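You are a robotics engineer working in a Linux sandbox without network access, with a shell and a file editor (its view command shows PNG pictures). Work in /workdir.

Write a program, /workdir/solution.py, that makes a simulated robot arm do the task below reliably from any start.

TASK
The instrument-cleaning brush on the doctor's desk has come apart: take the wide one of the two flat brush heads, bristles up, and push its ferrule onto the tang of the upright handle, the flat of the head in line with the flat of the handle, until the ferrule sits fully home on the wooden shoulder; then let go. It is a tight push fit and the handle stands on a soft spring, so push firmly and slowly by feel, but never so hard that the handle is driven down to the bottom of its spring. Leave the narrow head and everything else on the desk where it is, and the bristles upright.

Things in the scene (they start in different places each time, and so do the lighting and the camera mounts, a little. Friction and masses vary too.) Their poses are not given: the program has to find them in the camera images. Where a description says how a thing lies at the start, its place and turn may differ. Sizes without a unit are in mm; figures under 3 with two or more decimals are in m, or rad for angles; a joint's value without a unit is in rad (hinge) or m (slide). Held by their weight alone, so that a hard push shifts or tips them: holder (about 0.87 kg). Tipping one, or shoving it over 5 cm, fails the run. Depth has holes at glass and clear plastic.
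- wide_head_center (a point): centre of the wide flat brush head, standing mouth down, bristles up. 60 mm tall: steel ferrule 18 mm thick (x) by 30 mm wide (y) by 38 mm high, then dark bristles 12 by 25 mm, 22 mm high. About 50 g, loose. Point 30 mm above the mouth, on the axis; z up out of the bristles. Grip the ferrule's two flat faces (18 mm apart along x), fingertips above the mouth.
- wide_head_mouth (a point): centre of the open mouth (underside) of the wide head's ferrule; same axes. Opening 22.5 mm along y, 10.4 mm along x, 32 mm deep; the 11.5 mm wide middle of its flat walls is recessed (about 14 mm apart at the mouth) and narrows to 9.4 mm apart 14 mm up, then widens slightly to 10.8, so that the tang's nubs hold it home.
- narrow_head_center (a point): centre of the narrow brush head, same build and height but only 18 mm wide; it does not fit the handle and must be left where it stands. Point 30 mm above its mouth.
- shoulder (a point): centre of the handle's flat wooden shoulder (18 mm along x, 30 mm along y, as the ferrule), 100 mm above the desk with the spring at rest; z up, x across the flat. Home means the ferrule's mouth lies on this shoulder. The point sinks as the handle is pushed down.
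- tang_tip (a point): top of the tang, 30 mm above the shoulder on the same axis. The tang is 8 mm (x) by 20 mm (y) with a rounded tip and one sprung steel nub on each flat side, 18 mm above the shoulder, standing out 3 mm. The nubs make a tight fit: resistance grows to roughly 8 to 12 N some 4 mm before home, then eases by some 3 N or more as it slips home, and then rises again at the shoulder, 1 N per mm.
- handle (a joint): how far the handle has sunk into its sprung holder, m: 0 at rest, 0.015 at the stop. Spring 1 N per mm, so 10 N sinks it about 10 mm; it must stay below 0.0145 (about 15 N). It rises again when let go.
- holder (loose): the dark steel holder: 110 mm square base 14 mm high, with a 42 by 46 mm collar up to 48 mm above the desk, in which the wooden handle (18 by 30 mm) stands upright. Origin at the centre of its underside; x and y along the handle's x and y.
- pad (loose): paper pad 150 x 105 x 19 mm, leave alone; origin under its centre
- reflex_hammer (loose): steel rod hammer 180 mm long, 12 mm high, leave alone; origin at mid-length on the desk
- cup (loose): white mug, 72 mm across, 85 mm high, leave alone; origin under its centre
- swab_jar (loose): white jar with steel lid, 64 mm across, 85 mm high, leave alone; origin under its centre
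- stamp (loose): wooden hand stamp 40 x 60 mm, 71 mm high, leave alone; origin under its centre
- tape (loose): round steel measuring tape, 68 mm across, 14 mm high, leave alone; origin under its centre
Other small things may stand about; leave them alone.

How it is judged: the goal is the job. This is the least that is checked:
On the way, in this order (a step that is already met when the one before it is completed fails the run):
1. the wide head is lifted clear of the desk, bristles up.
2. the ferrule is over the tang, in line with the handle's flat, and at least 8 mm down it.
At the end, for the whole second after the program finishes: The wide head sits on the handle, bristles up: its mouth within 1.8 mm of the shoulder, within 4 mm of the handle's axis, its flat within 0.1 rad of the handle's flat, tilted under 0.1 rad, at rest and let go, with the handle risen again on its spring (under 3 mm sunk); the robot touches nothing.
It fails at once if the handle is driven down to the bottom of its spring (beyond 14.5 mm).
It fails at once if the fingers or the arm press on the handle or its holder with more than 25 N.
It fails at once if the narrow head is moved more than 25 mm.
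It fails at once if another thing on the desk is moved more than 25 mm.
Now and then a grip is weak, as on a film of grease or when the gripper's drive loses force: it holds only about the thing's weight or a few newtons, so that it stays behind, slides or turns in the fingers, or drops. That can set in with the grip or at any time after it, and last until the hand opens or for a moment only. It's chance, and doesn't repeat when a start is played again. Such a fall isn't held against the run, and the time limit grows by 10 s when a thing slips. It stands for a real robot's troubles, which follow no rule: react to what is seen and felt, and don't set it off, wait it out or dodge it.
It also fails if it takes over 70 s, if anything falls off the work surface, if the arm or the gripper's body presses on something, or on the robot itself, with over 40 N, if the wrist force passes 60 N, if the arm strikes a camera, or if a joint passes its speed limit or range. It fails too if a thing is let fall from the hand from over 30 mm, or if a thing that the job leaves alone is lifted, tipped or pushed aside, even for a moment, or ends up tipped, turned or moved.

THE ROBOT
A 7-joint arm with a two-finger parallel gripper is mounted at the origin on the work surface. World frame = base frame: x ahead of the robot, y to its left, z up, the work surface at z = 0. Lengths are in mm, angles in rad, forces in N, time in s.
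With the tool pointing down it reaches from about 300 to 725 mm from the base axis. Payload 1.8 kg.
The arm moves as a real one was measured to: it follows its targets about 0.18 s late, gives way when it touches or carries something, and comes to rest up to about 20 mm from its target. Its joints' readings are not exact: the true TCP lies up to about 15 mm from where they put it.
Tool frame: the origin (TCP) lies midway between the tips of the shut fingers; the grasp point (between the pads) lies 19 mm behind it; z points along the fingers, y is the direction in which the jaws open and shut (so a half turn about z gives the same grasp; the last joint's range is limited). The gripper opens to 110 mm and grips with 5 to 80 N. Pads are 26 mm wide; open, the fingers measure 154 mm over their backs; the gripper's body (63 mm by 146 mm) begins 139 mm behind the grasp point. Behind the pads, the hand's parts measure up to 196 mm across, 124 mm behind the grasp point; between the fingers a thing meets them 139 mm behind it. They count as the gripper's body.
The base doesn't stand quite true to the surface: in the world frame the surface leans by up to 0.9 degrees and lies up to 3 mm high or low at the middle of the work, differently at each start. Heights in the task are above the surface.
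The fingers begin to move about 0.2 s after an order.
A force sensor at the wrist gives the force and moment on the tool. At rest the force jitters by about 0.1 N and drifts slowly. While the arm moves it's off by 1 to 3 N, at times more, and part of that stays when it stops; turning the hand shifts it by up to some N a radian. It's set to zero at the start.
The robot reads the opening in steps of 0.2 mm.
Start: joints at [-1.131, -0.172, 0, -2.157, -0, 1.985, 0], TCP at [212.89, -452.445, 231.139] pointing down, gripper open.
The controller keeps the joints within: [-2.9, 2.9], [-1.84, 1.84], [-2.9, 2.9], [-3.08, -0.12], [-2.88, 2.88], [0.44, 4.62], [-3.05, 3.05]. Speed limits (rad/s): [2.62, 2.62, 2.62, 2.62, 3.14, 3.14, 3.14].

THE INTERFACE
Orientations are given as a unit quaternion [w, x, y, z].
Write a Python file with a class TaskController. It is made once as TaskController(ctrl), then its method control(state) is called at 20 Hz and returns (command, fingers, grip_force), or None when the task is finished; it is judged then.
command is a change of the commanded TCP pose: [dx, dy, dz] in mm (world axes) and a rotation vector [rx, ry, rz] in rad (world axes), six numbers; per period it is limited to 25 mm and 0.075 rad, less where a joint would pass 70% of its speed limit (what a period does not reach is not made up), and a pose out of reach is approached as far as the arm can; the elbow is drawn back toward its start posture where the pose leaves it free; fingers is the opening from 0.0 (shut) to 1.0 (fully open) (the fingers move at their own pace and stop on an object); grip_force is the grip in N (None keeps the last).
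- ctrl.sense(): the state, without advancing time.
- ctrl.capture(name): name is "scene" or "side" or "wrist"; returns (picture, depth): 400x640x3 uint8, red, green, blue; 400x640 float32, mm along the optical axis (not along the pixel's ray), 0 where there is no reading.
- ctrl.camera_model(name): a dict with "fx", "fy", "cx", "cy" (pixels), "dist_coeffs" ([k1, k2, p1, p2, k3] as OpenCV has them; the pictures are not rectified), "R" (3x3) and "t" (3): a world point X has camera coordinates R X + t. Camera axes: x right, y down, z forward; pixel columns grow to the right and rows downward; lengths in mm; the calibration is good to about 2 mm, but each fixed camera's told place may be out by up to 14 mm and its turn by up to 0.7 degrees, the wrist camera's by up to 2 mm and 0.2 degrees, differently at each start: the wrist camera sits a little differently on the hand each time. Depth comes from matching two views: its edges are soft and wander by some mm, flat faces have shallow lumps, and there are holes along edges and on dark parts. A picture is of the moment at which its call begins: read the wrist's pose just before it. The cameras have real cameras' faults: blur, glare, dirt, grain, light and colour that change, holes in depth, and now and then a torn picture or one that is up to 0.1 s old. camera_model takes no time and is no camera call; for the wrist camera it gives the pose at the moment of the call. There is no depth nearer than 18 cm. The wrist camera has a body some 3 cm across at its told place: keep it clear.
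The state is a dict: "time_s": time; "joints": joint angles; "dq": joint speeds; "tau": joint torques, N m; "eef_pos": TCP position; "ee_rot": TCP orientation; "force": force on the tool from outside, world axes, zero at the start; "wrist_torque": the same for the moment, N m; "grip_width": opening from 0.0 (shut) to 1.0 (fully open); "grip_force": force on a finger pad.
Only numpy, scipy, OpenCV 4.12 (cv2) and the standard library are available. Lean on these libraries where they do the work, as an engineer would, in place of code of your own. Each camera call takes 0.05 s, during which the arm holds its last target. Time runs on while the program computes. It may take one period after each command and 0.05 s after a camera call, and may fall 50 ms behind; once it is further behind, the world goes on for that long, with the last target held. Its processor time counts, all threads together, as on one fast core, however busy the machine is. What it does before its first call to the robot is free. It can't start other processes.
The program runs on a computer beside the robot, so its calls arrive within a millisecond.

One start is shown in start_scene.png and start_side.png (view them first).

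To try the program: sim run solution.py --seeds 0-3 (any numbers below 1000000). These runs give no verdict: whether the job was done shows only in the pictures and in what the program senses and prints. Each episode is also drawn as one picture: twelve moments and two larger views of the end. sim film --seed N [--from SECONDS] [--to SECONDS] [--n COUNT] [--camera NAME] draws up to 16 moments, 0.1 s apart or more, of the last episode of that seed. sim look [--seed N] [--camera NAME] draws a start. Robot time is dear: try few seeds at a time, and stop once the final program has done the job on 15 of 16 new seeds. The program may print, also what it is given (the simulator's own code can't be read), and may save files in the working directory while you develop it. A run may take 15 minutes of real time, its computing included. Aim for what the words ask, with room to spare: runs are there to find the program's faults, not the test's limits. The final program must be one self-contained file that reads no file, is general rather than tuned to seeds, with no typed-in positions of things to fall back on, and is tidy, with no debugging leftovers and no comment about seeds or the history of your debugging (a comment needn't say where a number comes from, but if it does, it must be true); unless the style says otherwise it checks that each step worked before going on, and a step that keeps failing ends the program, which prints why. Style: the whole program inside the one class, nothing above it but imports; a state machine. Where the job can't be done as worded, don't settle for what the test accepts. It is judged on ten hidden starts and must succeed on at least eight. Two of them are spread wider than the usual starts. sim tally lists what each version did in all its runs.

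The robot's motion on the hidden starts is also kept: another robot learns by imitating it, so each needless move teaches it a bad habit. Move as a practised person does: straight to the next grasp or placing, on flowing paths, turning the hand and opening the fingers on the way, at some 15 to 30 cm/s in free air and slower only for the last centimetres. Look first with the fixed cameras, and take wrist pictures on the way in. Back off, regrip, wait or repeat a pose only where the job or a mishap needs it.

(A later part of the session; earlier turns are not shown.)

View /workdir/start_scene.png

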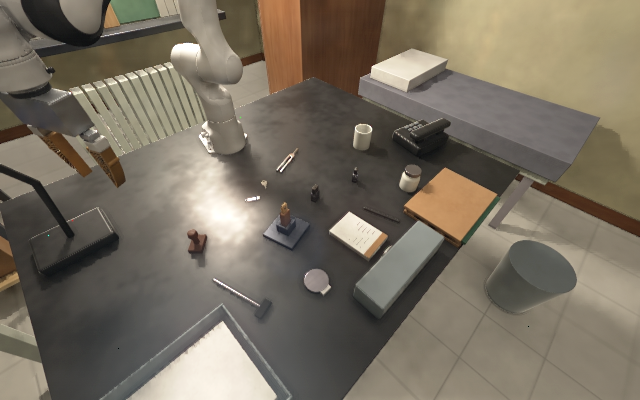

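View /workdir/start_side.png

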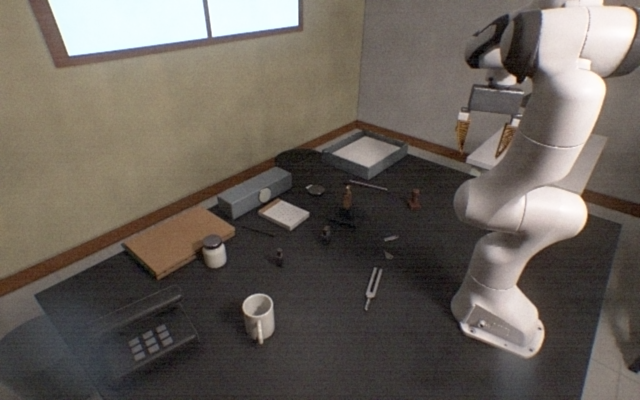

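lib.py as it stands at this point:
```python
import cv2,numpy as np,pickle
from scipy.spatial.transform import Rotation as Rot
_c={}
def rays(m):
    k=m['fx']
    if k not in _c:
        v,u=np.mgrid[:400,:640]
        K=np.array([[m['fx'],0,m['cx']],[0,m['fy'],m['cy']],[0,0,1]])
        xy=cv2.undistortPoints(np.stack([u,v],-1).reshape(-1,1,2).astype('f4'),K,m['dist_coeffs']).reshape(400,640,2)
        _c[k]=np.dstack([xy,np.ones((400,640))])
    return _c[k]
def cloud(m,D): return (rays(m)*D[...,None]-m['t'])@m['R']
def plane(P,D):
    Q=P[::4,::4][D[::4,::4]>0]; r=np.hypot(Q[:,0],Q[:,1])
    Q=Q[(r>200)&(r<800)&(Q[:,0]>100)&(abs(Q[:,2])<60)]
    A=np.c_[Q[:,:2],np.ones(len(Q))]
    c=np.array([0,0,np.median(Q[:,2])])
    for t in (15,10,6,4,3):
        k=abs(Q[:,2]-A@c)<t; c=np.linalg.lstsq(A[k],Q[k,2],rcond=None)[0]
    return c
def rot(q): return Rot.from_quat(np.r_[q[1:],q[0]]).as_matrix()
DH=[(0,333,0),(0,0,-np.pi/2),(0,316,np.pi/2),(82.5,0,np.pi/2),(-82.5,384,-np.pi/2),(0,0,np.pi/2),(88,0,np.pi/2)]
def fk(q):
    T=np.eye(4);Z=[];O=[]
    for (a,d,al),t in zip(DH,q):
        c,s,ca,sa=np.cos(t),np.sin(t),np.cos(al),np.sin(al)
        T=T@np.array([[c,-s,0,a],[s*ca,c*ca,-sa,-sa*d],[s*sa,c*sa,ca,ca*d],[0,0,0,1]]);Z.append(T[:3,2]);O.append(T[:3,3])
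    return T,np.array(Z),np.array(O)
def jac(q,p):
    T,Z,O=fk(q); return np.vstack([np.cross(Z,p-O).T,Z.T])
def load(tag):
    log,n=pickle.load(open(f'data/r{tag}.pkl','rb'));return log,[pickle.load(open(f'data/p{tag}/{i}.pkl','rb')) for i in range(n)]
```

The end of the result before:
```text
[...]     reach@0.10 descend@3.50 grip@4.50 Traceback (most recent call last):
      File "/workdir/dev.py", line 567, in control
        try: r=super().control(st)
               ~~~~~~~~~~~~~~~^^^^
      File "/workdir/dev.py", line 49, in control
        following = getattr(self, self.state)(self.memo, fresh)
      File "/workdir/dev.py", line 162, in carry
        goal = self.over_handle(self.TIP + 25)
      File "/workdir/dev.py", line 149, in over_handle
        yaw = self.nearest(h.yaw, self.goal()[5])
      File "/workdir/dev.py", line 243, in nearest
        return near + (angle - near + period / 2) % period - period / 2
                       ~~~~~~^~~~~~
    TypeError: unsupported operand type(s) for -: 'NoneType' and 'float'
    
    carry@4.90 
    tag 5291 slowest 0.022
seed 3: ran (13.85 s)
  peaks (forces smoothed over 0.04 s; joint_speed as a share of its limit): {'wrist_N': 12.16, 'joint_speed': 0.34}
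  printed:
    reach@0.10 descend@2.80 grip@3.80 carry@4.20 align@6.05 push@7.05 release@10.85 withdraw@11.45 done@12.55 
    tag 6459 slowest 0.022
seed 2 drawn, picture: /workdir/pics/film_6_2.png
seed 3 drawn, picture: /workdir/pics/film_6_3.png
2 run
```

```bash
cd /workdir; cat > sheet.py <<'E'
import sys
from lib import *
log,P=load(sys.argv[1]);idx=eval(sys.argv[2]);mode=sys.argv[3] if len(sys.argv)>3 else 'full';r=[]
for i in idx:
    p=P[i];D=p['depth'];X=cloud(p['m'],D);c=plane(X,D);H=X[...,2]-X[...,:2]@c[:2]-c[2]
    z=cv2.applyColorMap(np.clip((H+10)*1.2,0,255).astype('u1'),cv2.COLORMAP_TURBO);z[D==0]=0;im=p['rgb'][...,::-1]
    if mode=='full': I=cv2.resize(np.hstack([im,z]),None,fx=.75,fy=.75)
    else: I=cv2.resize(np.hstack([im[150:320,245:345],z[150:320,245:345]]),None,fx=3.2,fy=3.2,interpolation=cv2.INTER_CUBIC)
    cv2.putText(I,'%d %s %.2f'%(i,p['state'],p['now']),(3,14),0,.5,(0,255,255));r.append(I)
n=2 if mode=='full' else 3
while len(r)%n:r.append(r[0]*0)
cv2.imwrite(sys.argv[4] if len(sys.argv)>4 else 'm.png',np.vstack([np.hstack(r[i:i+n]) for i in range(0,len(r),n)]))
E
python3 sheet.py 5291 'range(2,12)'; python3 sheet.py 6459 '[15,16,17,21,24,27,29,33,36]' z m2.png; grep -v "survey\|^ " data/r6459.txt | cut -c1-130; python3 -c "
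from lib import *
np.set_printoptions(suppress=True,precision=1,linewidth=200)
log,P=load(6459)
for st,s,e,sent,now,cpu in log[:150]: print('%.2f'%now,s,st['eef_pos'],e*1000,sent[0]-st['eef_pos'],st['force'])
"
```

View /workdir/m.png

View /workdir/m2.png

```text
1.40 reach holder 310 [ 429.  -127.4   -3.2] [-0.0137  0.0189  0.9997] 1.671
1.70 reach holder 311 [ 431.9 -127.1   -1. ] [-0.0179  0.0187  0.9997] 1.668
1.70 reach top [12.8 11.5] 59.239475 [481.7  38.1  -3.1] 1.39 True
1.70 reach head 311 [481.7  38.1  -3.1] [-0.0179  0.0187  0.9997] 1.386
2.00 reach holder 301 [ 435.5 -125.6    1.1] [-0.0226  0.0174  0.9996] 1.673
2.00 reach top [13.3 10.4] 59.58924 [485.3  39.9  -0.7] 1.36 True
2.00 reach head 301 [485.3  39.9  -0.7] [-0.0226  0.0174  0.9996] 1.364
2.30 reach holder 338 [ 438.8 -124.1    2.4] [-0.0273  0.0153  0.9995] 1.67
2.30 reach top [22.9 14.9] 59.66189 [511.6 242.3  -1.3] 2.74 True
2.30 reach head 338 [510.6 243.9  -1.3] [-0.0273  0.0153  0.9995] 2.692
2.30 reach top [13.  11.6] 59.695877 [488.6  42.7   1.2] 1.75 True
2.30 reach head 338 [488.6  42.7   1.2] [-0.0273  0.0153  0.9995] 1.751
2.60 reach holder 284 [ 442.2 -121.7    2.9] [-0.0318  0.0122  0.9994] 1.675
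2.60 reach top [24.9 14.4] 60.03766 [514.4 244.1   0.7] 2.7 True
2.60 reach head 284 [513.3 246.3   0.7] [-0.0318  0.0122  0.9994] 2.702
2.60 reach top [12.2 11. ] 60.131344 [491.1  45.2   2.4] 1.12 True
2.60 reach head 284 [491.1  45.2   2.4] [-0.0318  0.0122  0.9994] 1.123
2.90 descend top [25.  13.3] 60.19971 [516.2 247.    1.7] 2.74 True
2.90 descend head 315 [515.4 248.1   1.7] [-0.0355  0.0083  0.9993] 2.692
3.10 descend top [21.9 11.8] 60.51585 [519.8 246.8   2.1] 2.93 False
3.10 descend head 228 [520.2 246.8   2.1] [-0.0377  0.0059  0.9993] 2.889
3.30 descend top [24.5 11.9] 60.41861 [518.3 250.    2. ] 2.69 True
3.30 descend head 142 [516.5 250.4   1.9] [-0.0384  0.0043  0.9993] 2.727
3.50 descend top [25.7 12.1] 60.36199 [517.4 250.5   1.8] 2.66 True
3.50 descend head 108 [515.5 251.4   1.8] [-0.038   0.0035  0.9993] 2.712
3.70 descend top [25.5 11.9] 60.528797 [516.8 251.6   2. ] 2.66 True
3.70 descend head 124 [515.1 252.4   2. ] [-0.0377  0.0018  0.9993] 2.693
3.95 grip top [25.7 11.9] 60.516884 [516.2 252.    2. ] 2.65 True
3.95 grip head 43 [514.6 252.8   2.1] [-0.0378  0.0013  0.9993] 2.689
4.20 grip held namespace(pos=array([ -1.81112399,  -0.04107218, -13.96312097]), pitch=0.0) 15.678733031674208
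4.30 carry inhand [ -0.43   1.29 -13.98]
4.55 carry inhand [ -0.43   1.25 -13.99]
4.80 carry inhand [ -0.51   1.23 -13.97]
5.05 carry inhand [ -0.4    1.24 -13.98]
5.30 carry inhand [ -0.43   0.98 -13.97]
5.30 carry holder 288 [ 444.5 -121.4    2.3] [-0.0355  0.0097  0.9993] 1.68
5.55 carry inhand [ -0.44   1.02 -13.98]
5.55 carry holder 290 [ 443.  -122.5    2. ] [-0.0339  0.0116  0.9994] 1.677
5.80 carry inhand [ -0.24   1.07 -13.98]
5.80 carry holder 292 [ 440.7 -123.5    1.3] [-0.0311  0.0136  0.9994] 1.677
6.05 carry inhand [ -0.31   1.02 -13.99]
6.05 carry holder 278 [ 438.9 -124.7    0.4] [-0.0288  0.0157  0.9995] 1.665
6.30 align inhand [ -0.3    0.96 -13.98]
6.30 align holder 91 [ 437.  -125.4   -0.5] [-0.0265  0.0167  0.9995] 1.666
6.45 align inhand [ -0.32   0.94 -13.97]
6.45 align holder 30 [ 436.6 -125.7   -0.7] [-0.0264  0.0169  0.9995] 1.68
6.60 align inhand [ -0.23   0.93 -13.95]
6.60 align holder 59 [ 436.7 -125.1   -0.6] [-0.0266  0.0164  0.9995] 1.679
6.75 align inhand [ -0.15   0.96 -13.93]
6.75 align holder 49 [ 436.8 -124.9   -0.6] [-0.0266  0.0165  0.9995] 1.68
6.90 align inhand [ -0.31   0.96 -13.97]
6.90 align holder 31 [ 436.6 -124.5   -0.8] [-0.0264  0.0163  0.9995] 1.673
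7.05 align inhand [ -0.23   0.98 -13.96]
7.05 align holder 45 [ 436.3 -124.9   -0.8] [-0.0264  0.0161  0.9995] 1.685
7.05 push push [  0.2  -0.5 134.8] [0. 0. 0.] [-0.003 -0.013 -0.019] 34.8 15.678733031674208
7.10 push push [ -2.    0.5 134.9] [ 0.1  0.6 -0.2] [ 0.074 -0.005 -0.002] 34.7 15.678733031674208
7.20 push push [ -4.4   1.5 134.9] [0.1 1.2 0.3] [ 0.184 -0.102  0.004] 35.2 15.678733031674208
7.25 push push [ -3.2   0.7 134.1] [0.3 1.  0.5] [ 0.146 -0.074  0.006] 34.6 15.678733031674208
7.30 push push [ -1.2  -0.8 132.2] [-0.1  0.3  0.4] [ 0.064 -0.031  0.004] 32.7 15.678733031674208
7.35 push push [  1.1  -2.4 129.5] [-0.9  0.  -0.5] [ 0.     0.021 -0.003] 28.9 15.678733031674208
7.40 push push [  3.2  -3.9 127.3] [-1.1 -0.6 -1.2] [-0.025  0.044 -0.003] 26.1 15.678733031674208
7.45 push push [  4.4  -4.1 126.5] [-0.8 -1.2  0.8] [-0.149  0.038  0.004] 27.3 15.678733031674208
7.50 push push [  4.2  -3.5 126.4] [-0.4 -1.2  0. ] [-0.156  0.063 -0.011] 26.5 15.678733031674208
7.60 push push [  0.1  -0.8 127. ] [-0.4 -0.2  0.4] [ 0.017 -0.047  0.003] 27.5 15.678733031674208
7.65 push push [ -2.6   0.7 127.1] [-0.5  0.1  0.2] [ 0.05  -0.027 -0.005] 27.3 15.678733031674208
7.70 push push [ -4.6   1.9 127.1] [-0.1  1.3  1.5] [ 0.274 -0.046  0.002] 28.6 15.678733031674208
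7.75 push push [ -5.2   2.3 126.4] [-0.   2.2  1.9] [ 0.553 -0.14   0.01 ] 28.3 15.678733031674208
7.80 push push [ -4.5   2.1 125.9] [-0.2  1.2  1.6] [ 0.511 -0.114 -0.004] 27.5 15.678733031674208
7.85 push push [ -2.3   1.2 125.6] [-0.2 -0.2  0.9] [ 0.098 -0.097  0.013] 26.5 15.678733031674208
7.90 push push [  0.6  -0.5 124.7] [-1.  -0.4  1.2] [-0.007 -0.014 -0.005] 26.0 15.678733031674208
8.00 push push [  3.5  -2.4 122.3] [-0.4  3.5  2.5] [ 1.584 -0.158  0.031] 24.8 15.678733031674208
8.05 push push [  2.1  -2.1 121.5] [-0.3 -1.1  2.2] [-0.384 -0.045 -0.015] 23.7 15.678733031674208
8.10 push push [  0.9  -1.6 120.7] [-0.1 -0.7  1.1] [-0.078 -0.04  -0.016] 21.7 15.678733031674208
8.15 push push [ -1.3  -1.2 118.5] [-1.  -2.1  0.9] [-1.012  0.042 -0.04 ] 19.5 15.678733031674208
8.20 push push [ -1.4  -0.5 117. ] [-1.2 -3.4  0.7] [-1.478  0.207 -0.031] 17.7 15.678733031674208
8.25 push push [ -1.    0.1 116.3] [-0.3  0.1  0.2] [-0.022 -0.067 -0.005] 16.5 15.678733031674208
8.30 push push [ -0.7  -0.2 115.7] [-0.9  0.9  0.3] [0.121 0.074 0.002] 16.0 15.678733031674208
8.40 push push [  0.6  -0.9 115. ] [ 0.2 -0.   0.3] [ 0.215 -0.304  0.001] 15.3 15.678733031674208
8.45 push push [  1.6  -0.8 115. ] [0.3 0.5 0.1] [ 0.33  -0.255  0.012] 15.1 15.678733031674208
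8.50 push push [  1.6  -1.  114.8] [0.  1.4 1. ] [ 0.881 -0.285  0.007] 15.8 15.678733031674208
8.55 push push [  1.3  -0.7 114. ] [-0.  -0.9  0.2] [-0.079 -0.141 -0.005] 14.2 15.678733031674208
8.60 push push [  0.7  -0.4 113.3] [-0.7 -1.   0.6] [-0.327  0.156  0.016] 13.9 15.678733031674208
8.65 push push [ -0.2  -0.3 113. ] [-0.8 -0.5  1.1] [-0.337  0.207 -0.004] 14.1 15.678733031674208
8.70 push push [ -1.2  -0.3 112.6] [-1.  -1.1  0.9] [-0.667  0.215 -0.005] 13.5 15.678733031674208
8.80 push push [ -1.   -0.4 111.8] [-0.7  1.2  1.7] [0.274 0.034 0.001] 13.4 15.678733031674208
8.85 push push [ -0.7  -0.5 111.3] [-0.6  1.2  1.6] [0.455 0.012 0.019] 12.9 15.678733031674208
8.90 push push [ -0.3  -0.7 110.6] [-0.2  0.9  2.4] [ 0.513 -0.049  0.001] 13.0 15.678733031674208
8.95 push push [  0.4  -0.7 109.2] [-0.3  0.9  2.7] [ 0.516 -0.093  0.021] 12.0 15.678733031674208
9.00 push push [  0.7  -0.5 108.1] [-0.4  0.3  2.8] [0.308 0.148 0.014] 10.9 15.678733031674208
9.05 push push [  0.7  -0.5 107.5] [-1.   0.4  3.1] [0.157 0.166 0.006] 10.6 15.678733031674208
9.10 push push [  0.6  -0.4 107.1] [-0.8 -0.8  3.7] [-0.291  0.272 -0.003] 10.8 15.678733031674208
9.20 push push [  0.1  -0.2 106.2] [-1.4 -1.9  4. ] [-0.85   0.439 -0.011] 10.2 15.678733031674208
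9.25 push push [ -0.2  -0.3 105.5] [-1.7 -0.6  4.8] [-0.156  0.294  0.007] 10.3 15.678733031674208
9.30 push push [ -0.2  -0.4 104.7] [-1.2 -0.1  6.2] [-0.097  0.263 -0.012] 10.9 15.678733031674208
9.35 push push [ -0.3  -0.4 103.2] [-1.4  0.8  5.8] [ 0.172  0.196 -0.013] 9.0 15.678733031674208
9.40 push push [ -0.3  -0.4 102.1] [-1.4  1.2  6.1] [0.526 0.221 0.016] 8.2 15.678733031674208
9.45 push push [ -0.2  -0.6 101.4] [-1.2  1.   6.7] [0.587 0.165 0.019] 8.1 15.678733031674208
9.50 push push [  0.   -0.7 100.8] [-0.6  1.1  6.6] [0.832 0.041 0.027] 7.4 15.678733031674208
9.60 push push [ 0.1 -0.5 99.4] [-1.5 -0.2  7.8] [0.128 0.242 0.005] 7.2 15.678733031674208
9.65 push push [ 0.1 -0.3 98.8] [-1.9 -0.7  8. ] [-0.197  0.43  -0.006] 6.7 15.678733031674208
9.70 push push [-0.1 -0.4 98. ] [-1.8 -1.   9. ] [-0.328  0.394 -0.005] 7.1 15.678733031674208
9.75 push push [-0.2 -0.3 96.7] [-1.2 -0.7  9.5] [-0.516  0.421 -0.001] 6.2 15.678733031674208
9.80 push push [-0.2 -0.3 95.7] [-1.9  0.2  9.3] [-0.059  0.441  0.012] 5.0 15.678733031674208
9.85 push push [-0.2 -0.4 95.3] [-1.4  0.7  9.9] [0.29  0.337 0.014] 5.2 15.678733031674208
9.90 push push [-0.2 -0.6 95.1] [-1.2  1.  10. ] [0.486 0.227 0.007] 5.1 15.678733031674208
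10.00 push push [ 0.1 -0.7 94.1] [-0.9  0.5  8.3] [0.438 0.059 0.004] 2.4 15.678733031674208
10.05 push push [ 0.2 -0.6 93. ] [-0.6  0.4  7.5] [0.11  0.052 0.005] 0.5 15.678733031674208
10.10 push push [ 0.2 -0.7 91.3] [-0.  -0.1  7.3] [-0.022 -0.076 -0.004] -1.3 15.678733031674208
10.15 push push [ 0.2 -0.5 89. ] [-1.5 -0.7  9.9] [-0.087  0.291 -0.038] -1.1 15.678733031674208
10.20 push push [ 0.1 -0.4 87.6] [-1.5 -1.4 10.1] [-0.332  0.398 -0.007] -2.3 15.678733031674208
10.25 push push [ 0.  -0.4 87.5] [-2.4 -2.1  9.9] [-0.664  0.664  0.008] -2.6 15.678733031674208
10.30 push push [ 0.2 -0.4 87.5] [-2.  -0.5 10.2] [0.058 0.473 0.034] -2.3 15.678733031674208
10.40 push push [ 0.2 -0.5 87.5] [-1.6  1.2  9.9] [0.516 0.332 0.086] -2.6 15.678733031674208
10.45 push push [ 0.2 -0.6 87.5] [-1.8  0.9 10.1] [0.418 0.388 0.08 ] -2.4 15.678733031674208
10.50 push push [ 0.2 -0.7 87.4] [-1.   1.2 11.1] [0.62  0.047 0.064] -1.6 15.678733031674208
10.55 push push [ 0.1 -0.6 86.9] [-1.4  0.2 11.2] [ 0.15   0.22  -0.016] -1.9 15.678733031674208
10.60 push push [ 0.1 -0.5 86.8] [-1.6 -0.7 10.8] [-0.119  0.405 -0.021] -2.5 15.678733031674208
10.65 push push [ 0.1 -0.5 86.8] [-1.8 -1.1 10.6] [-0.267  0.314 -0.03 ] -2.7 15.678733031674208
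10.70 push push [ 0.  -0.4 86.7] [-1.4 -1.8 11.3] [-0.507  0.411 -0.016] -2.0 15.678733031674208
10.80 push push [ 0.1 -0.5 86.1] [-1.6 -0.  11.9] [-0.012  0.352  0.046] -2.0 15.678733031674208
10.85 push push [ 0.2 -0.6 85.8] [-1.   1.1 11.8] [0.467 0.275 0.078] -2.4 15.678733031674208
10.85 release rel [ 0.2 -0.6 85.8] [-1.   1.1 11.8]
10.90 release rel [ 0.1 -0.7 85.6] [-1.3  1.  12.4]
10.95 release rel [ 0.2 -0.6 85.2] [-1.4  1.7 12.4]
11.00 release rel [ 0.  -0.5 85.1] [-2.2 -0.3 12.3]
11.05 release rel [ 0.1 -0.2 85.6] [-3.5 -0.1 10.9]
11.10 release rel [ 0.2 -0.1 86.9] [-2.9 -0.6  8.6]
11.15 release rel [ 0.3 -0.1 88.9] [-2.6 -1.1  6.6]
11.20 release rel [ 0.3 -0.1 91.1] [-2.4 -0.6  5.2]
11.25 release rel [ 0.5 -0.2 92.9] [-2.3  0.3  3.9]
11.30 release rel [ 0.6 -0.3 94.1] [-1.6  0.8  2.8]
11.35 release rel [ 0.6 -0.3 94.7] [-1.5  1.3  3.1]
11.40 release rel [ 0.7 -0.4 94.7] [-0.2 -0.1  0. ]
11.45 release rel [ 0.7 -0.9 94.3] [-0.5 -0.1  0.7]
0.10 reach [ 212.4 -451.3  230.1] [ 0.   0.  -0.  -1.8 -0.8  0. ] [ 0.5  3.7 -1.1] [0. 0. 0.]
0.20 reach [ 212.4 -451.3  230.1] [ 0.  -0.   0.1 -1.9 -0.9 -0. ] [10.3 17.  -1.8] [-0.  -0.  -0.1]
0.25 reach [ 212.3 -451.2  229.6] [ 0.2  0.2  0.5 -1.7 -0.8  0.3] [13.9 25.2 -1.2] [-0.2  0.1  0.1]
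0.30 reach [ 212.4 -450.9  228.6] [ 0.5  0.9  1.5 -1.3 -0.6  1.1] [17.3 35.   0.5] [-0.9 -0.7 -0.2]
0.35 reach [ 213.1 -449.   227.3] [ 0.7  1.1  2.8 -2.3 -1.3  0.5] [20.3 44.9  3.4] [-1.3 -1.5 -0.5]
0.40 reach [ 215.1 -444.9  225.8] [ 0.2  0.5  4.3 -4.8 -2.4 -1.3] [22.6 51.7  5.2] [-1.1 -1.4 -0.5]
0.50 reach [ 218.5 -438.8  224.6] [-3.  -1.7  6.1 -9.9 -2.8 -4.7] [26.7 68.8  7.2] [-1.2 -1.7 -0.9]
0.55 reach [ 228.6 -421.9  224.1] [ -4.8  -2.5   6.  -10.6  -2.4  -5.6] [20.9 65.7  8. ] [0.4 0.2 0.2]
0.60 reach [ 233.7 -412.7  224.9] [-5.8 -1.8  5.3 -9.2 -2.3 -4.3] [18.8 71.9  9.2] [-0.3 -0.2  0.4]
0.65 reach [ 239.  -402.3  225.9] [-6.3 -1.   4.2 -7.4 -1.4 -4.5] [16.6 75.5  9.6] [ 0.1 -1.2  0.2]
0.70 reach [ 244.7 -390.1  227.1] [-6.8 -0.8  3.1 -5.   0.1 -5.6] [14.9 74.2  8.1] [ 0.1 -0.3 -0. ]
0.80 reach [ 250.6 -376.8  228.5] [-7.  -2.1  0.1  0.4  2.3 -8.4] [18.6 83.3  4.9] [ 0.1 -0.7  0.2]
0.85 reach [ 260.8 -348.2  231.7] [-6.  -2.9 -1.6  2.5  1.7 -8.5] [15.7 70.   0.2] [ 1.   3.7 -0.8]
0.90 reach [ 264.5 -335.9  233.3] [-4.  -1.9 -3.2  6.2  1.  -6.2] [18.7 71.4 -2.4] [ 0.5  1.7 -0.3]
0.95 reach [ 268.3 -323.7  234.2] [-2.2 -0.8 -4.1  7.7  1.7 -4.4] [21.6 73.1 -4. ] [-0.5 -0.4  0.2]
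1.00 reach [ 273.2 -310.4  234.2] [-1.4 -0.7 -4.   6.8  3.4 -4. ] [22.8 73.  -4.1] [-0.9  0.1  0.1]
1.10 reach [ 278.9 -296.4  233.5] [-2.2 -2.4 -2.2  3.3  5.6 -5.4] [26.4 81.6 -2.6] [-0.8  0.4 -1.3]
1.15 reach [ 291.8 -267.8  231. ] [-3.1 -3.3 -0.9  2.4  5.2 -5.9] [19.7 68.3  0.7] [ 0.2  1.6 -0.6]
1.20 reach [ 297.3 -255.3  229.9] [-2.9 -2.4  0.2  3.5  3.7 -4.4] [19.7 69.5  2.4] [ 0.2  0.1 -0.8]
1.25 reach [ 302.6 -242.9  229. ] [-2.6 -1.4  1.1  3.1  2.7 -3.6] [20.2 70.9  3.7] [-0.6 -1.   0.3]
1.30 reach [ 308.4 -229.5  228.5] [-2.6 -1.5  1.6  1.5  2.1 -3.9] [19.9 70.6  4.4] [-0.4 -1.2 -0.5]
1.40 reach [ 314.3 -215.4  228.5] [-3.4 -3.2  1.3 -0.6  1.8 -5.7] [23.3 79.1  3.7] [-0.4 -0.9  1. ]
1.45 reach [ 326.3 -187.1  229.4] [-3.6 -3.9  0.8  0.1  2.  -6. ] [17.6 66.2  0.6] [2.1 0.8 0.1]
1.50 reach [ 331.2 -174.9  230.1] [-2.8 -2.7  0.   2.8  2.2 -4.2] [18.5 68.  -2.9] [-0.5  0.4 -1.1]
1.55 reach [ 335.9 -162.9  230.6] [-1.9 -1.4 -0.6  4.   3.3 -3. ] [20.6 69.2 -7.7] [ 0.  -2.1 -0.1]
1.60 reach [ 341.2 -149.7  230.5] [-1.5 -1.2 -1.   3.9  4.8 -2.9] [ 24.   67.2 -14.1] [-1.  -1.3  2.1]
1.70 reach [ 346.7 -135.6  229.8] [-0.6 -3.5 -0.7  1.5  3.4 -4.4] [ 30.4  72.3 -22.8] [-1.  -0.5  1.2]
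1.75 reach [ 356.4 -106.5  225.7] [ 0.3 -4.4 -0.1  2.   2.4 -4.5] [ 29.8  60.8 -25.1] [1.5 0.6 0.9]
1.80 reach [360.4 -94.4 222.8] [ 1.9 -3.1  0.2  5.   2.1 -2.6] [ 34.5  62.6 -24.1] [0.3 0.5 0. ]
1.85 reach [364.5 -83.4 219.6] [ 3.5 -0.8  0.5  8.   2.9 -1.1] [ 39.6  66.3 -22.4] [-1.2 -1.7  0.7]
1.90 reach [369.9 -71.8 215.6] [ 3.7  0.9  1.   9.9  4.6 -1. ] [ 40.2  69.2 -22.6] [-0.8 -1.4 -1.3]
2.00 reach [376.2 -59.4 211.1] [ 2.2  2.3  2.2 12.5  7.4 -3. ] [ 42.6  79.  -23.9] [ 0.3 -2.1  0.6]
2.05 reach [389.1 -33.2 201. ] [ 1.5  2.4  2.7 13.1  7.4 -3.6] [ 37.1  72.  -19.5] [-0.8  1.4 -0.4]
2.10 reach [394.3 -20.9 196.3] [ 2.   3.5  2.8 12.7  5.6 -2.3] [ 37.8  73.9 -19.4] [-1.2  0.4 -0. ]
2.15 reach [399.4  -9.2 192.1] [ 2.5  5.1  2.5 12.2  4.  -1.2] [ 38.7  76.6 -20. ] [-1.3 -0.6  0.4]
2.20 reach [405.3   3.6 188.1] [ 2.3  5.6  2.  11.8  4.1 -1.3] [ 38.2  77.6 -20.9] [-0.2 -0.6 -0.2]
2.30 reach [411.8  17.9 184. ] [ 0.6  2.6  1.1  7.4  7.2 -1.9] [ 42.2  83.3 -26.5] [ 0.6 -0.3  0.5]
2.35 reach [424.4  49.5 175.4] [ 0.2 -0.2  0.9  2.6  8.4 -1.3] [ 35.2  63.6 -22.8] [ 1.3  2.2 -0.2]
2.40 reach [429.1  64.1 171.1] [ 1.2 -1.5  0.6 -1.9  7.3  0.4] [ 36.9  61.7 -23.5] [-0.5  0.4  1.8]
2.45 reach [433.5  75.1 166.9] [ 2.4  0.9  0.3  5.6  4.7 -2.5] [ 38.9  65.5 -24.2] [-1.1 -1.   0.8]
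2.50 reach [438.6  85.5 162.4] [ 2.9  3.8  0.1 17.6  2.9 -5.8] [ 39.9  70.1 -24.7] [-0.6 -1.4 -0.2]
2.60 reach [444.3  96.8 157.9] [ 2.3  6.4  0.2 32.4  3.6 -9.8] [ 43.   80.4 -27.5] [-1.3 -0.7  0.4]
2.65 reach [456.7 123.3 148.4] [  1.7   5.9   0.4  32.3   4.9 -10.1] [ 39.5  74.1 -24.2] [ 1.7  2.  -1.7]
2.70 reach [461.7 136.6 143.7] [  2.3   5.7   0.6  27.3   3.7 -10. ] [ 41.3  74.4 -24.3] [ 0.6  1.3 -1.7]
2.75 reach [467.  148.5 139.3] [ 2.7  7.1  0.5 24.8  3.3 -9.5] [ 41.4  74.1 -25.8] [ 0.1 -0.8 -0.1]
2.80 descend [473.4 160.2 135.1] [ 2.   8.6  0.2 26.7  5.7 -9.4] [ 38.1  71.2 -27.8] [-0.1 -1.5 -0.7]
2.90 descend [480.4 173.1 130.9] [ -0.2   8.   -0.2  31.8  11.7 -11.3] [ 35.   65.7 -39.2] [ 0.9 -0.8  0. ]
2.95 descend [492.7 200.9 121.4] [ -0.4   5.8   0.1  30.8  11.8 -12.5] [ 23.6  40.3 -36.4] [ 0.   1.  -0.5]
3.00 descend [496.2 213.8 115.8] [  0.8   3.5   0.5  25.7   7.6 -13. ] [ 21.3  28.7 -36.2] [-0.4  1.9 -0.2]
3.10 descend [499.3 223.9 109.5] [  2.2   2.3   2.8  17.7   0.8 -11.3] [ 19.8  21.1 -38.2] [-0.4  1.1  0.5]
3.15 descend [504.4 236.1  94.3] [ 2.4  3.   4.7 14.5 -2.1 -9.6] [ 15.7  10.  -26.9] [-0.4  1.8 -0.5]
3.20 descend [505.7 239.1  86.7] [ 2.9  3.9  6.4 11.3 -6.4 -8.7] [ 12.9   7.4 -25.5] [-0.2  0.8 -0.8]
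3.30 descend [507.3 240.6  79.7] [ 1.7  5.3  8.   7.  -7.1 -5.9] [  8.2   9.7 -34.6] [ 0.4  0.1 -1. ]
3.35 descend [511.  242.4  67.8] [ 0.7  5.   7.5  5.3 -5.6 -5.3] [  4.6   9.9 -29.8] [ 0.1 -0.4 -1.2]
3.40 descend [512.3 243.2  63.1] [ 0.2  4.2  5.8  4.2 -5.  -4.6] [  3.7   9.3 -31.8] [-0.3 -0.5 -0.4]
3.50 descend [513.8 244.1  58.4] [-1.1  2.3  2.2  6.3  3.8 -5.2] [  4.2   6.2 -37.1] [-0.3 -0.3  0.4]
3.55 descend [514.9 247.   46.6] [-0.6  0.8  1.6  7.1  6.7 -6.1] [  3.3   3.5 -28.7] [-0.4  1.   0.1]
3.60 descend [513.9 248.9  40.3] [ 0.9 -0.8  1.3  6.9  6.1 -6.7] [  8.5   4.8 -23.6] [-1.   0.5  0. ]
3.70 descend [513.  250.4  34.2] [ 2.9 -2.4  2.   3.6  2.7 -8.1] [ 10.5   5.6 -17.7] [-0.2  0.2 -0. ]
3.75 descend [512.6 251.4  23.1] [ 3.  -2.2  2.8  1.6  0.6 -6.6] [10.   4.5 -6.3] [-0.3  0.4 -0.6]
3.80 grip [512.8 251.1  18.7] [ 3.  -1.4  3.6 -0.1 -1.5 -4.8] [ 9.1  4.8 -1.4] [ 0.1  0.8 -1.1]
3.85 grip [513.2 250.5  15.5] [ 2.6 -0.3  4.1 -1.2 -2.7 -2.8] [6.1 4.4 8.9] [-0.6 -0.1 -1. ]
3.95 grip [514.1 249.4  13.5] [ 0.6  2.6  4.  -1.3 -3.   1.6] [ 1.4  5.1 13.2] [ 0.1  0.1 -0.6]
4.00 grip [515.7 247.7  12.7] [-0.3  3.4  3.4 -1.1 -2.3  3.2] [ 0.4  5.2 12.8] [ 0.2 -0.7 -0.3]
4.05 grip [516.1 248.   13.3] [-1.   3.3  2.6 -1.1 -1.1  3.3] [-1.5  4.7 11.4] [-0.2 -0.7 -0.2]
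4.10 grip [516.5 249.1  14.3] [-1.5  2.3  1.6 -1.8  0.3  2.8] [-5.   2.6  9.4] [0.5 0.5 0.3]
4.15 grip [516.5 250.5  15.3] [-1.6  0.9  0.6 -2.6  1.3  2.8] [-7.   0.1  7. ] [ 0.4  0.  -0.8]
4.20 carry [516.2 251.7  16. ] [-1.3 -0.3 -0.1 -3.2  1.9  3.3] [-6.9 -2.1  7.4] [ 0.3 -0.  -0.6]
4.30 carry [515.9 252.7  16.3] [-0.5 -1.9 -0.3 -3.   1.6  3.5] [-3.2 -3.  19. ] [-0.2  0.1 -0.5]
4.35 carry [515.  253.6  15.9] [-0.1 -2.2  0.3 -2.6  0.9  3.1] [ 0.1 -3.4 28.6] [-0.5 -0.1 -0.9]
4.40 carry [514.7 253.7  15.8] [ 0.2 -2.3  1.6 -2.4  0.2  2.9] [ 3.2 -2.4 40.1] [-0.3  0.1 -1.3]
4.45 carry [514.5 253.7  16.6] [ 0.5 -2.3  3.1 -3.5 -1.2  3.1] [ 3.6 -2.4 51.7] [-0.6  0.3 -1.8]
4.55 carry [514.4 253.3  19.4] [-0.1 -1.1  4.8 -6.2 -4.8  4.8] [-1.5 -4.2 72.9] [-0.9  0.3 -2.7]
4.60 carry [516.2 251.7  32.2] [-1.3 -0.3  4.6 -6.6 -5.9  6. ] [ -9.6 -15.8  75.7] [-0.3  0.2 -1.6]
4.65 carry [518.1 251.   41.5] [-3.3  0.1  4.5 -6.4 -4.1  6.2] [-14.7 -24.9  79.3] [ 0.7  0.1 -1.5]
4.70 carry [518.7 250.3  52.4] [-4.1 -0.2  4.4 -6.9 -4.6  6.9] [-18.4 -35.7  80.4] [ 1.3  1.4 -1.4]
4.80 carry [517.6 248.2  65.3] [ -2.3   0.5   2.3  -8.6 -11.6  10.3] [-23.  -52.3  82.5] [ 0.9  2.  -2. ]
4.85 carry [514.  236.8  95.6] [ -1.8   2.    0.2  -6.6 -13.9  11.2] [-24.5 -57.   61.4] [-0.6  1.6 -2.4]
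4.90 carry [513.3 228.9 111. ] [ -2.6   2.8  -1.6  -3.6 -11.7   6.4] [-29.4 -60.1  50.5] [-0.1  1.8 -0.3]
4.95 carry [511.9 220.2 124.9] [-3.1  2.7 -2.7 -2.5 -9.9  6.1] [-32.  -65.   40.1] [-1.   2.3 -0.1]
5.05 carry [509.2 209.5 137.3] [-1.9  3.7 -3.4 -3.5 -9.5  9.3] [-34.4 -76.4  31.4] [0.5 1.1 0.2]
5.10 carry [502.2 182.7 156.1] [-1.   4.7 -3.1 -3.1 -8.5 10.9] [-29.6 -62.   13.8] [-0.5 -2.1  0.8]
5.15 carry [498.8 169.  162.2] [-0.6  4.4 -2.3 -1.7 -6.5  4.3] [-28.4 -61.6   8.2] [ 0.4 -0.2  1.4]
5.20 carry [495.2 155.9 166.1] [-0.   3.4 -1.1 -2.  -5.   5.1] [-23.1 -61.8   1.4] [-0.7 -0.1  0.3]
5.30 carry [491.6 142.3 168.2] [ 1.2  2.7  1.3 -2.6 -3.9 12. ] [-22.3 -72.2   3.1] [ 0.4 -1.7  0.7]
5.35 carry [484.  113.9 168.7] [ 2.   2.8  2.4 -2.2 -5.2 12.5] [-16.1 -61.    6.3] [ 0.6 -0.9  0.4]
5.40 carry [480.6 100.9 167.7] [ 2.3  1.7  3.5 -1.8 -6.1  5.1] [-14.4 -61.9   8.1] [-0.1  0.3 -0.1]
5.45 carry [477.7  88.2 166.9] [ 2.3  0.3  4.4 -1.8 -6.7  2.9] [-13.5 -63.7   9.4] [ 0.2  0.7 -0.5]
5.55 carry [475.2  74.4 166.6] [ 1.3  0.7  4.1 -2.4 -5.8  9.1] [-14.9 -74.1   9. ] [-0.5  0.4 -1.8]
5.60 carry [471.2  44.9 168.2] [ 0.6  1.7  3.1 -3.4 -4.5 11.1] [-15.7 -66.2   6.3] [-0.1 -1.  -0.7]
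5.65 carry [469.4  31.4 169.4] [-0.1  1.4  1.8 -4.2 -3.   4.7] [-17.6 -67.3   4.3] [ 0.5 -0.7  0.6]
5.70 carry [467.4  18.8 170.4] [-0.7  0.1  0.8 -4.8 -1.5  1.3] [-19.  -69.7   2.6] [-0.6  1.7  0.6]
5.80 carry [464.8   5.3 171. ] [-0.4  0.4  0.3 -1.6 -0.7  6.1] [-20.9 -80.3   1.8] [0.9 1.4 0.5]
5.85 carry [458.  -24.6 170.6] [ 0.4  1.4  0.6  0.6 -1.4  7.5] [-16.9 -64.4   2.8] [-0.6 -1.3 -0.4]
5.90 carry [454.4 -38.3 170. ] [ 1.   0.9  1.2  1.5 -2.2  1.3] [-16.6 -59.3   5.5] [-1.8  0.3 -0.7]
5.95 carry [451.1 -51.3 169.4] [ 1.4 -0.2  1.8  1.1 -2.7  0.4] [-15.9 -53.8   7.9] [ 0.1  0.7 -0.6]
6.05 align [447.8 -64.7 169. ] [ 2.   0.2  2.2 -1.4 -3.1  6.9] [-10.8 -50.1  10.3] [-1.9 -0.3 -1.7]
6.10 align [442.8 -89.9 169.3] [ 1.8  1.   1.8 -3.  -1.9  8.5] [ -1.1 -28.4   4.7] [ 0.4 -2.7 -0.3]
6.15 align [440.8 -99.5 169.5] [ 1.7  0.8  1.5 -4.6 -0.8  6. ] [  3.1 -21.6  -1.5] [-0.5 -2.5 -0.9]
6.20 align [ 439.2 -106.7  169.6] [ 1.6  0.1  1.3 -6.1  0.   5. ] [  0.9 -15.2  -5.3] [-0.7 -2.4 -0.6]
6.30 align [ 437.9 -112.1  169.6] [ 1.4 -1.8  0.8 -6.8  0.   2.9] [ -1.3 -11.7 -11.1] [-0.9 -1.  -0.2]
6.35 align [ 436.  -117.8  168.3] [ 1.3 -2.7  0.9 -6.2 -1.6  1.6] [ -0.2  -5.7 -12.7] [-0.5 -0.3 -1. ]
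6.45 align [ 435.5 -118.6  167.1] [ 0.8 -3.6  1.3 -3.8 -4.5 -0.8] [ -0.9 -10.6 -15. ] [ 0.2 -0.1 -0.8]
6.50 align [ 434.7 -120.5  162.8] [ 0.8 -2.8  1.9 -0.2 -5.5 -2.5] [ -1.  -11.2 -12.1] [-0.2 -0.2 -0.4]
6.60 align [ 433.9 -121.3  160.1] [ 1.2 -1.9  3.   4.5 -6.9 -4.3] [  0.2  -7.9 -11.4] [-0.3  0.4 -1. ]
6.65 align [ 432.9 -122.8  154.6] [ 1.1 -1.4  3.4  4.4 -5.8 -3.2] [ 2.5 -6.  -5.6] [ 0.2  0.8 -1.3]
6.75 align [ 432.3 -123.9  152.3] [ 1.6  0.8  3.2  1.9 -4.2  3.2] [ 4.7  1.7 -4.4] [-0.2  0.9 -1.1]
6.80 align [ 431.  -127.1  149.2] [ 2.1  2.5  2.9 -0.4 -3.3  5.7] [ 7.4  9.8 -1.6] [-0.1 -0.3 -1.4]
6.90 align [ 430.6 -128.8  148.5] [ 2.4  4.8  1.6 -2.5 -1.9  6.3] [ 9.3 14.6  1.8] [-0.6 -1.  -1.4]
6.95 align [ 431.  -128.6  147.9] [ 2.   4.   1.1 -2.  -1.6  3.8] [ 9.1 14.   4.2] [-0.4 -0.5 -1.1]
7.05 push [ 431.6 -126.8  147.9] [ 0.6  0.1  0.4  0.2 -1.5 -4.1] [5.  5.2 4.4] [ 0.2 -0.6 -0.9]
7.10 push [ 433.2 -122.2  148. ] [-0.2 -2.2  0.3  1.7 -1.4 -6.1] [-0.4 -6.1 -9.6] [ 0.4  0.4 -0.8]
7.20 push [ 433.8 -120.2  148. ] [-0.9 -4.5 -0.1  3.1 -1.6 -6.5] [ -2.8  -9.1 -17.8] [ 0.8  1.2 -1.3]
7.25 push [ 433.3 -120.9  147.2] [-0.3 -3.3  0.3  2.  -1.7 -2.8] [ 1.9 -9.  -2.4] [ 0.6  0.9 -0.1]
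7.30 push [ 432.1 -123.1  145.4] [ 0.9 -1.1  1.4  0.2 -2.2  2.4] [ 3.  -3.9 -5.1] [ 0.2  0.1 -0.2]
7.35 push [ 430.7 -125.7  142.6] [ 2.2  1.4  3.  -1.6 -2.8  5.6] [10.5  2.2  0.7] [-0.6 -0.2 -1.2]
7.40 push [ 429.6 -128.   140.5] [ 3.4  3.7  4.3 -3.  -4.1  7.5] [15.2 10.5  3.9] [-0.8 -0.8 -1.9]
7.45 push [ 429.5 -129.3  139.7] [ 3.5  5.   4.4 -3.3 -3.9  7.5] [15.  13.   4.6] [-0.5 -1.4  0.2]
7.50 push [ 430.1 -129.   139.6] [ 2.9  4.7  3.7 -2.7 -2.9  5.9] [13.1 13.4  2.1] [-0.1 -1.4 -0.6]
7.60 push [ 431.1 -127.2  139.9] [ 0.7  0.2  1.6  0.9 -1.7 -3.3] [  3.2   6.4 -13.8] [-0.  -1.1 -1.4]
7.65 push [ 433.5 -121.7  140.3] [-0.4 -2.7  1.2  2.7 -1.3 -6.8] [ 2.4 -7.4  0.1] [-0.2 -0.1 -0.4]
7.70 push [ 434.5 -119.5  140.3] [-1.4 -4.8  0.4  4.1 -0.6 -8.8] [ -0.8 -10.5  -6.4] [0.2 1.1 0.8]
7.75 push [ 434.9 -118.9  139.5] [-1.8 -5.5  0.   4.2  0.3 -8.3] [ -2.  -11.3  -7.4] [0.3 2.  1.2]
7.80 push [ 434.7 -119.7  139. ] [-1.6 -4.7 -0.2  1.7  1.2 -3.9] [ -2.6 -13.   -8.1] [0.1 1.1 1. ]
7.85 push [ 434.1 -122.   138.8] [-0.9 -2.4 -0.7 -0.8  1.8  0.9] [ -2.  -11.2  -8.6] [ 0.1 -0.4  0.2]
7.90 push [ 432.7 -125.1  137.9] [ 0.5  0.7 -0.6 -2.5  1.   5. ] [ 1.4 -1.8 -8.5] [-0.7 -0.6  0.6]
8.00 push [ 431.3 -127.8  136.5] [ 2.   3.9  0.3 -3.8  0.1  6.5] [  2.8  12.3 -19.6] [0.4 3.4 1.6]
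8.05 push [ 431.3 -126.8  134.6] [ 1.9  2.4  0.8 -2.9 -1.   2.5] [ 6.1  4.2 -3.3] [ 0.1 -1.3  1.6]
8.10 push [ 431.8 -125.6  133.8] [ 1.4  1.3  0.9 -0.1 -1.3 -3.2] [ 4.8  6.  -7. ] [ 0.2 -0.9  0.4]
8.15 push [ 432.  -123.3  131.7] [ 1.2 -0.8  1.9  1.4 -2.5 -6.6] [ 7.2 -2.  -2.6] [-0.6 -2.3  0.2]
8.20 push [ 432.7 -123.1  130.1] [ 0.5 -1.1  2.7  6.6 -2.6 -8.2] [ 6.9 -7.1  0.2] [-0.8 -3.6  0.1]
8.25 push [ 433.4 -123.5  129.5] [-0.1 -0.7  2.5  7.2 -1.5 -5.2] [ 4.  -4.5 -0.5] [ 0.  -0.1 -0.5]
8.30 push [ 433.1 -123.9  128.9] [ 0.2 -0.5  2.4  5.6 -2.  -2.3] [ 3.  -4.4 -1. ] [-0.5  0.8 -0.3]
8.40 push [ 432.7 -124.5  128.4] [ 0.7  0.9  1.6 -2.6 -0.7  6.3] [  0.6  -1.1 -13.2] [ 0.6  0.5 -0.7]
8.45 push [ 432.7 -126.3  128.2] [ 0.7  1.9  1.3 -5.5  1.1  8.3] [5.4 3.7 1.3] [ 0.7  0.3 -0.5]
8.50 push [ 432.6 -126.4  128. ] [ 0.8  2.   0.7 -8.1  1.5  8.9] [ 4.2  4.6 -4.5] [0.3 1.2 0.4]
8.55 push [ 432.9 -126.   127.2] [ 0.5  1.6  0.4 -6.3  1.8  5.6] [ 3.6  2.6 -4.3] [ 0.3 -1.1 -0.5]
8.60 push [ 433.1 -125.3  126.5] [ 0.3  0.9  0.3 -1.3  0.5 -0.8] [ 3.2  1.5 -4.5] [-0.4 -1.2 -0.1]
8.65 push [ 433.2 -124.3  126.2] [ 0.3 -0.1 -0.1  4.1 -1.9 -5.5] [ 2.5 -1.5 -5.6] [-0.4 -0.7  0.5]
8.70 push [ 433.1 -123.3  125.7] [ 0.3 -1.1 -0.4  7.7 -3.6 -7.7] [ 2.3 -4.6 -6.2] [-0.7 -1.2  0.3]
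8.80 push [ 433.2 -123.3  125.4] [ 0.5 -0.8 -1.1  6.3 -2.5 -2.7] [ -0.4  -3.6 -18.9] [-0.8 -1.3  0.6]
8.85 push [ 432.9 -124.   124.4] [ 0.6 -0.5 -1.   0.7 -0.5  2.8] [ 4.1 -2.3 -4.2] [-0.3  1.1  0.9]
8.90 push [ 432.8 -124.5  123.8] [ 0.7  0.  -1.1 -4.5  1.2  6.3] [ 2.5 -2.1 -9.5] [0.1 0.8 1.7]
8.95 push [ 432.9 -125.2  122.4] [ 0.7  0.7 -0.8 -7.4  3.   7.6] [ 2.6  0.9 -9.5] [-0.   0.7  2.1]
9.00 push [ 433.1 -125.6  121.3] [ 0.5  1.1 -0.5 -7.5  3.6  7.3] [ 2.2  2.  -9.4] [-0.1  0.2  2.1]
9.05 push [ 433.1 -125.5  120.7] [ 0.5  1.  -0.6 -5.   2.2  3.4] [  1.9   1.5 -10.2] [-0.7  0.2  2.4]
9.10 push [ 433.3 -125.3  120.3] [ 0.3  0.8 -1.   0.3  0.6 -2.1] [  2.2   4.4 -11.5] [-0.4 -1.   3.1]
9.20 push [ 433.4 -125.   119.9] [ 0.1  0.1 -1.6  9.3 -2.4 -6.9] [ -2.6  -1.6 -24.1] [-0.7 -1.6  3.3]
9.25 push [ 433.4 -124.4  118.7] [ 0.3 -0.1 -1.2  9.2 -2.8 -6. ] [ 1.3 -1.8 -9.7] [-1.3 -0.8  4.1]
9.30 push [ 433.3 -124.5  117.9] [ 0.4 -0.1 -1.2  8.8 -2.7 -5.3] [ -0.4  -1.9 -15.5] [-0.9 -0.2  5.6]
```

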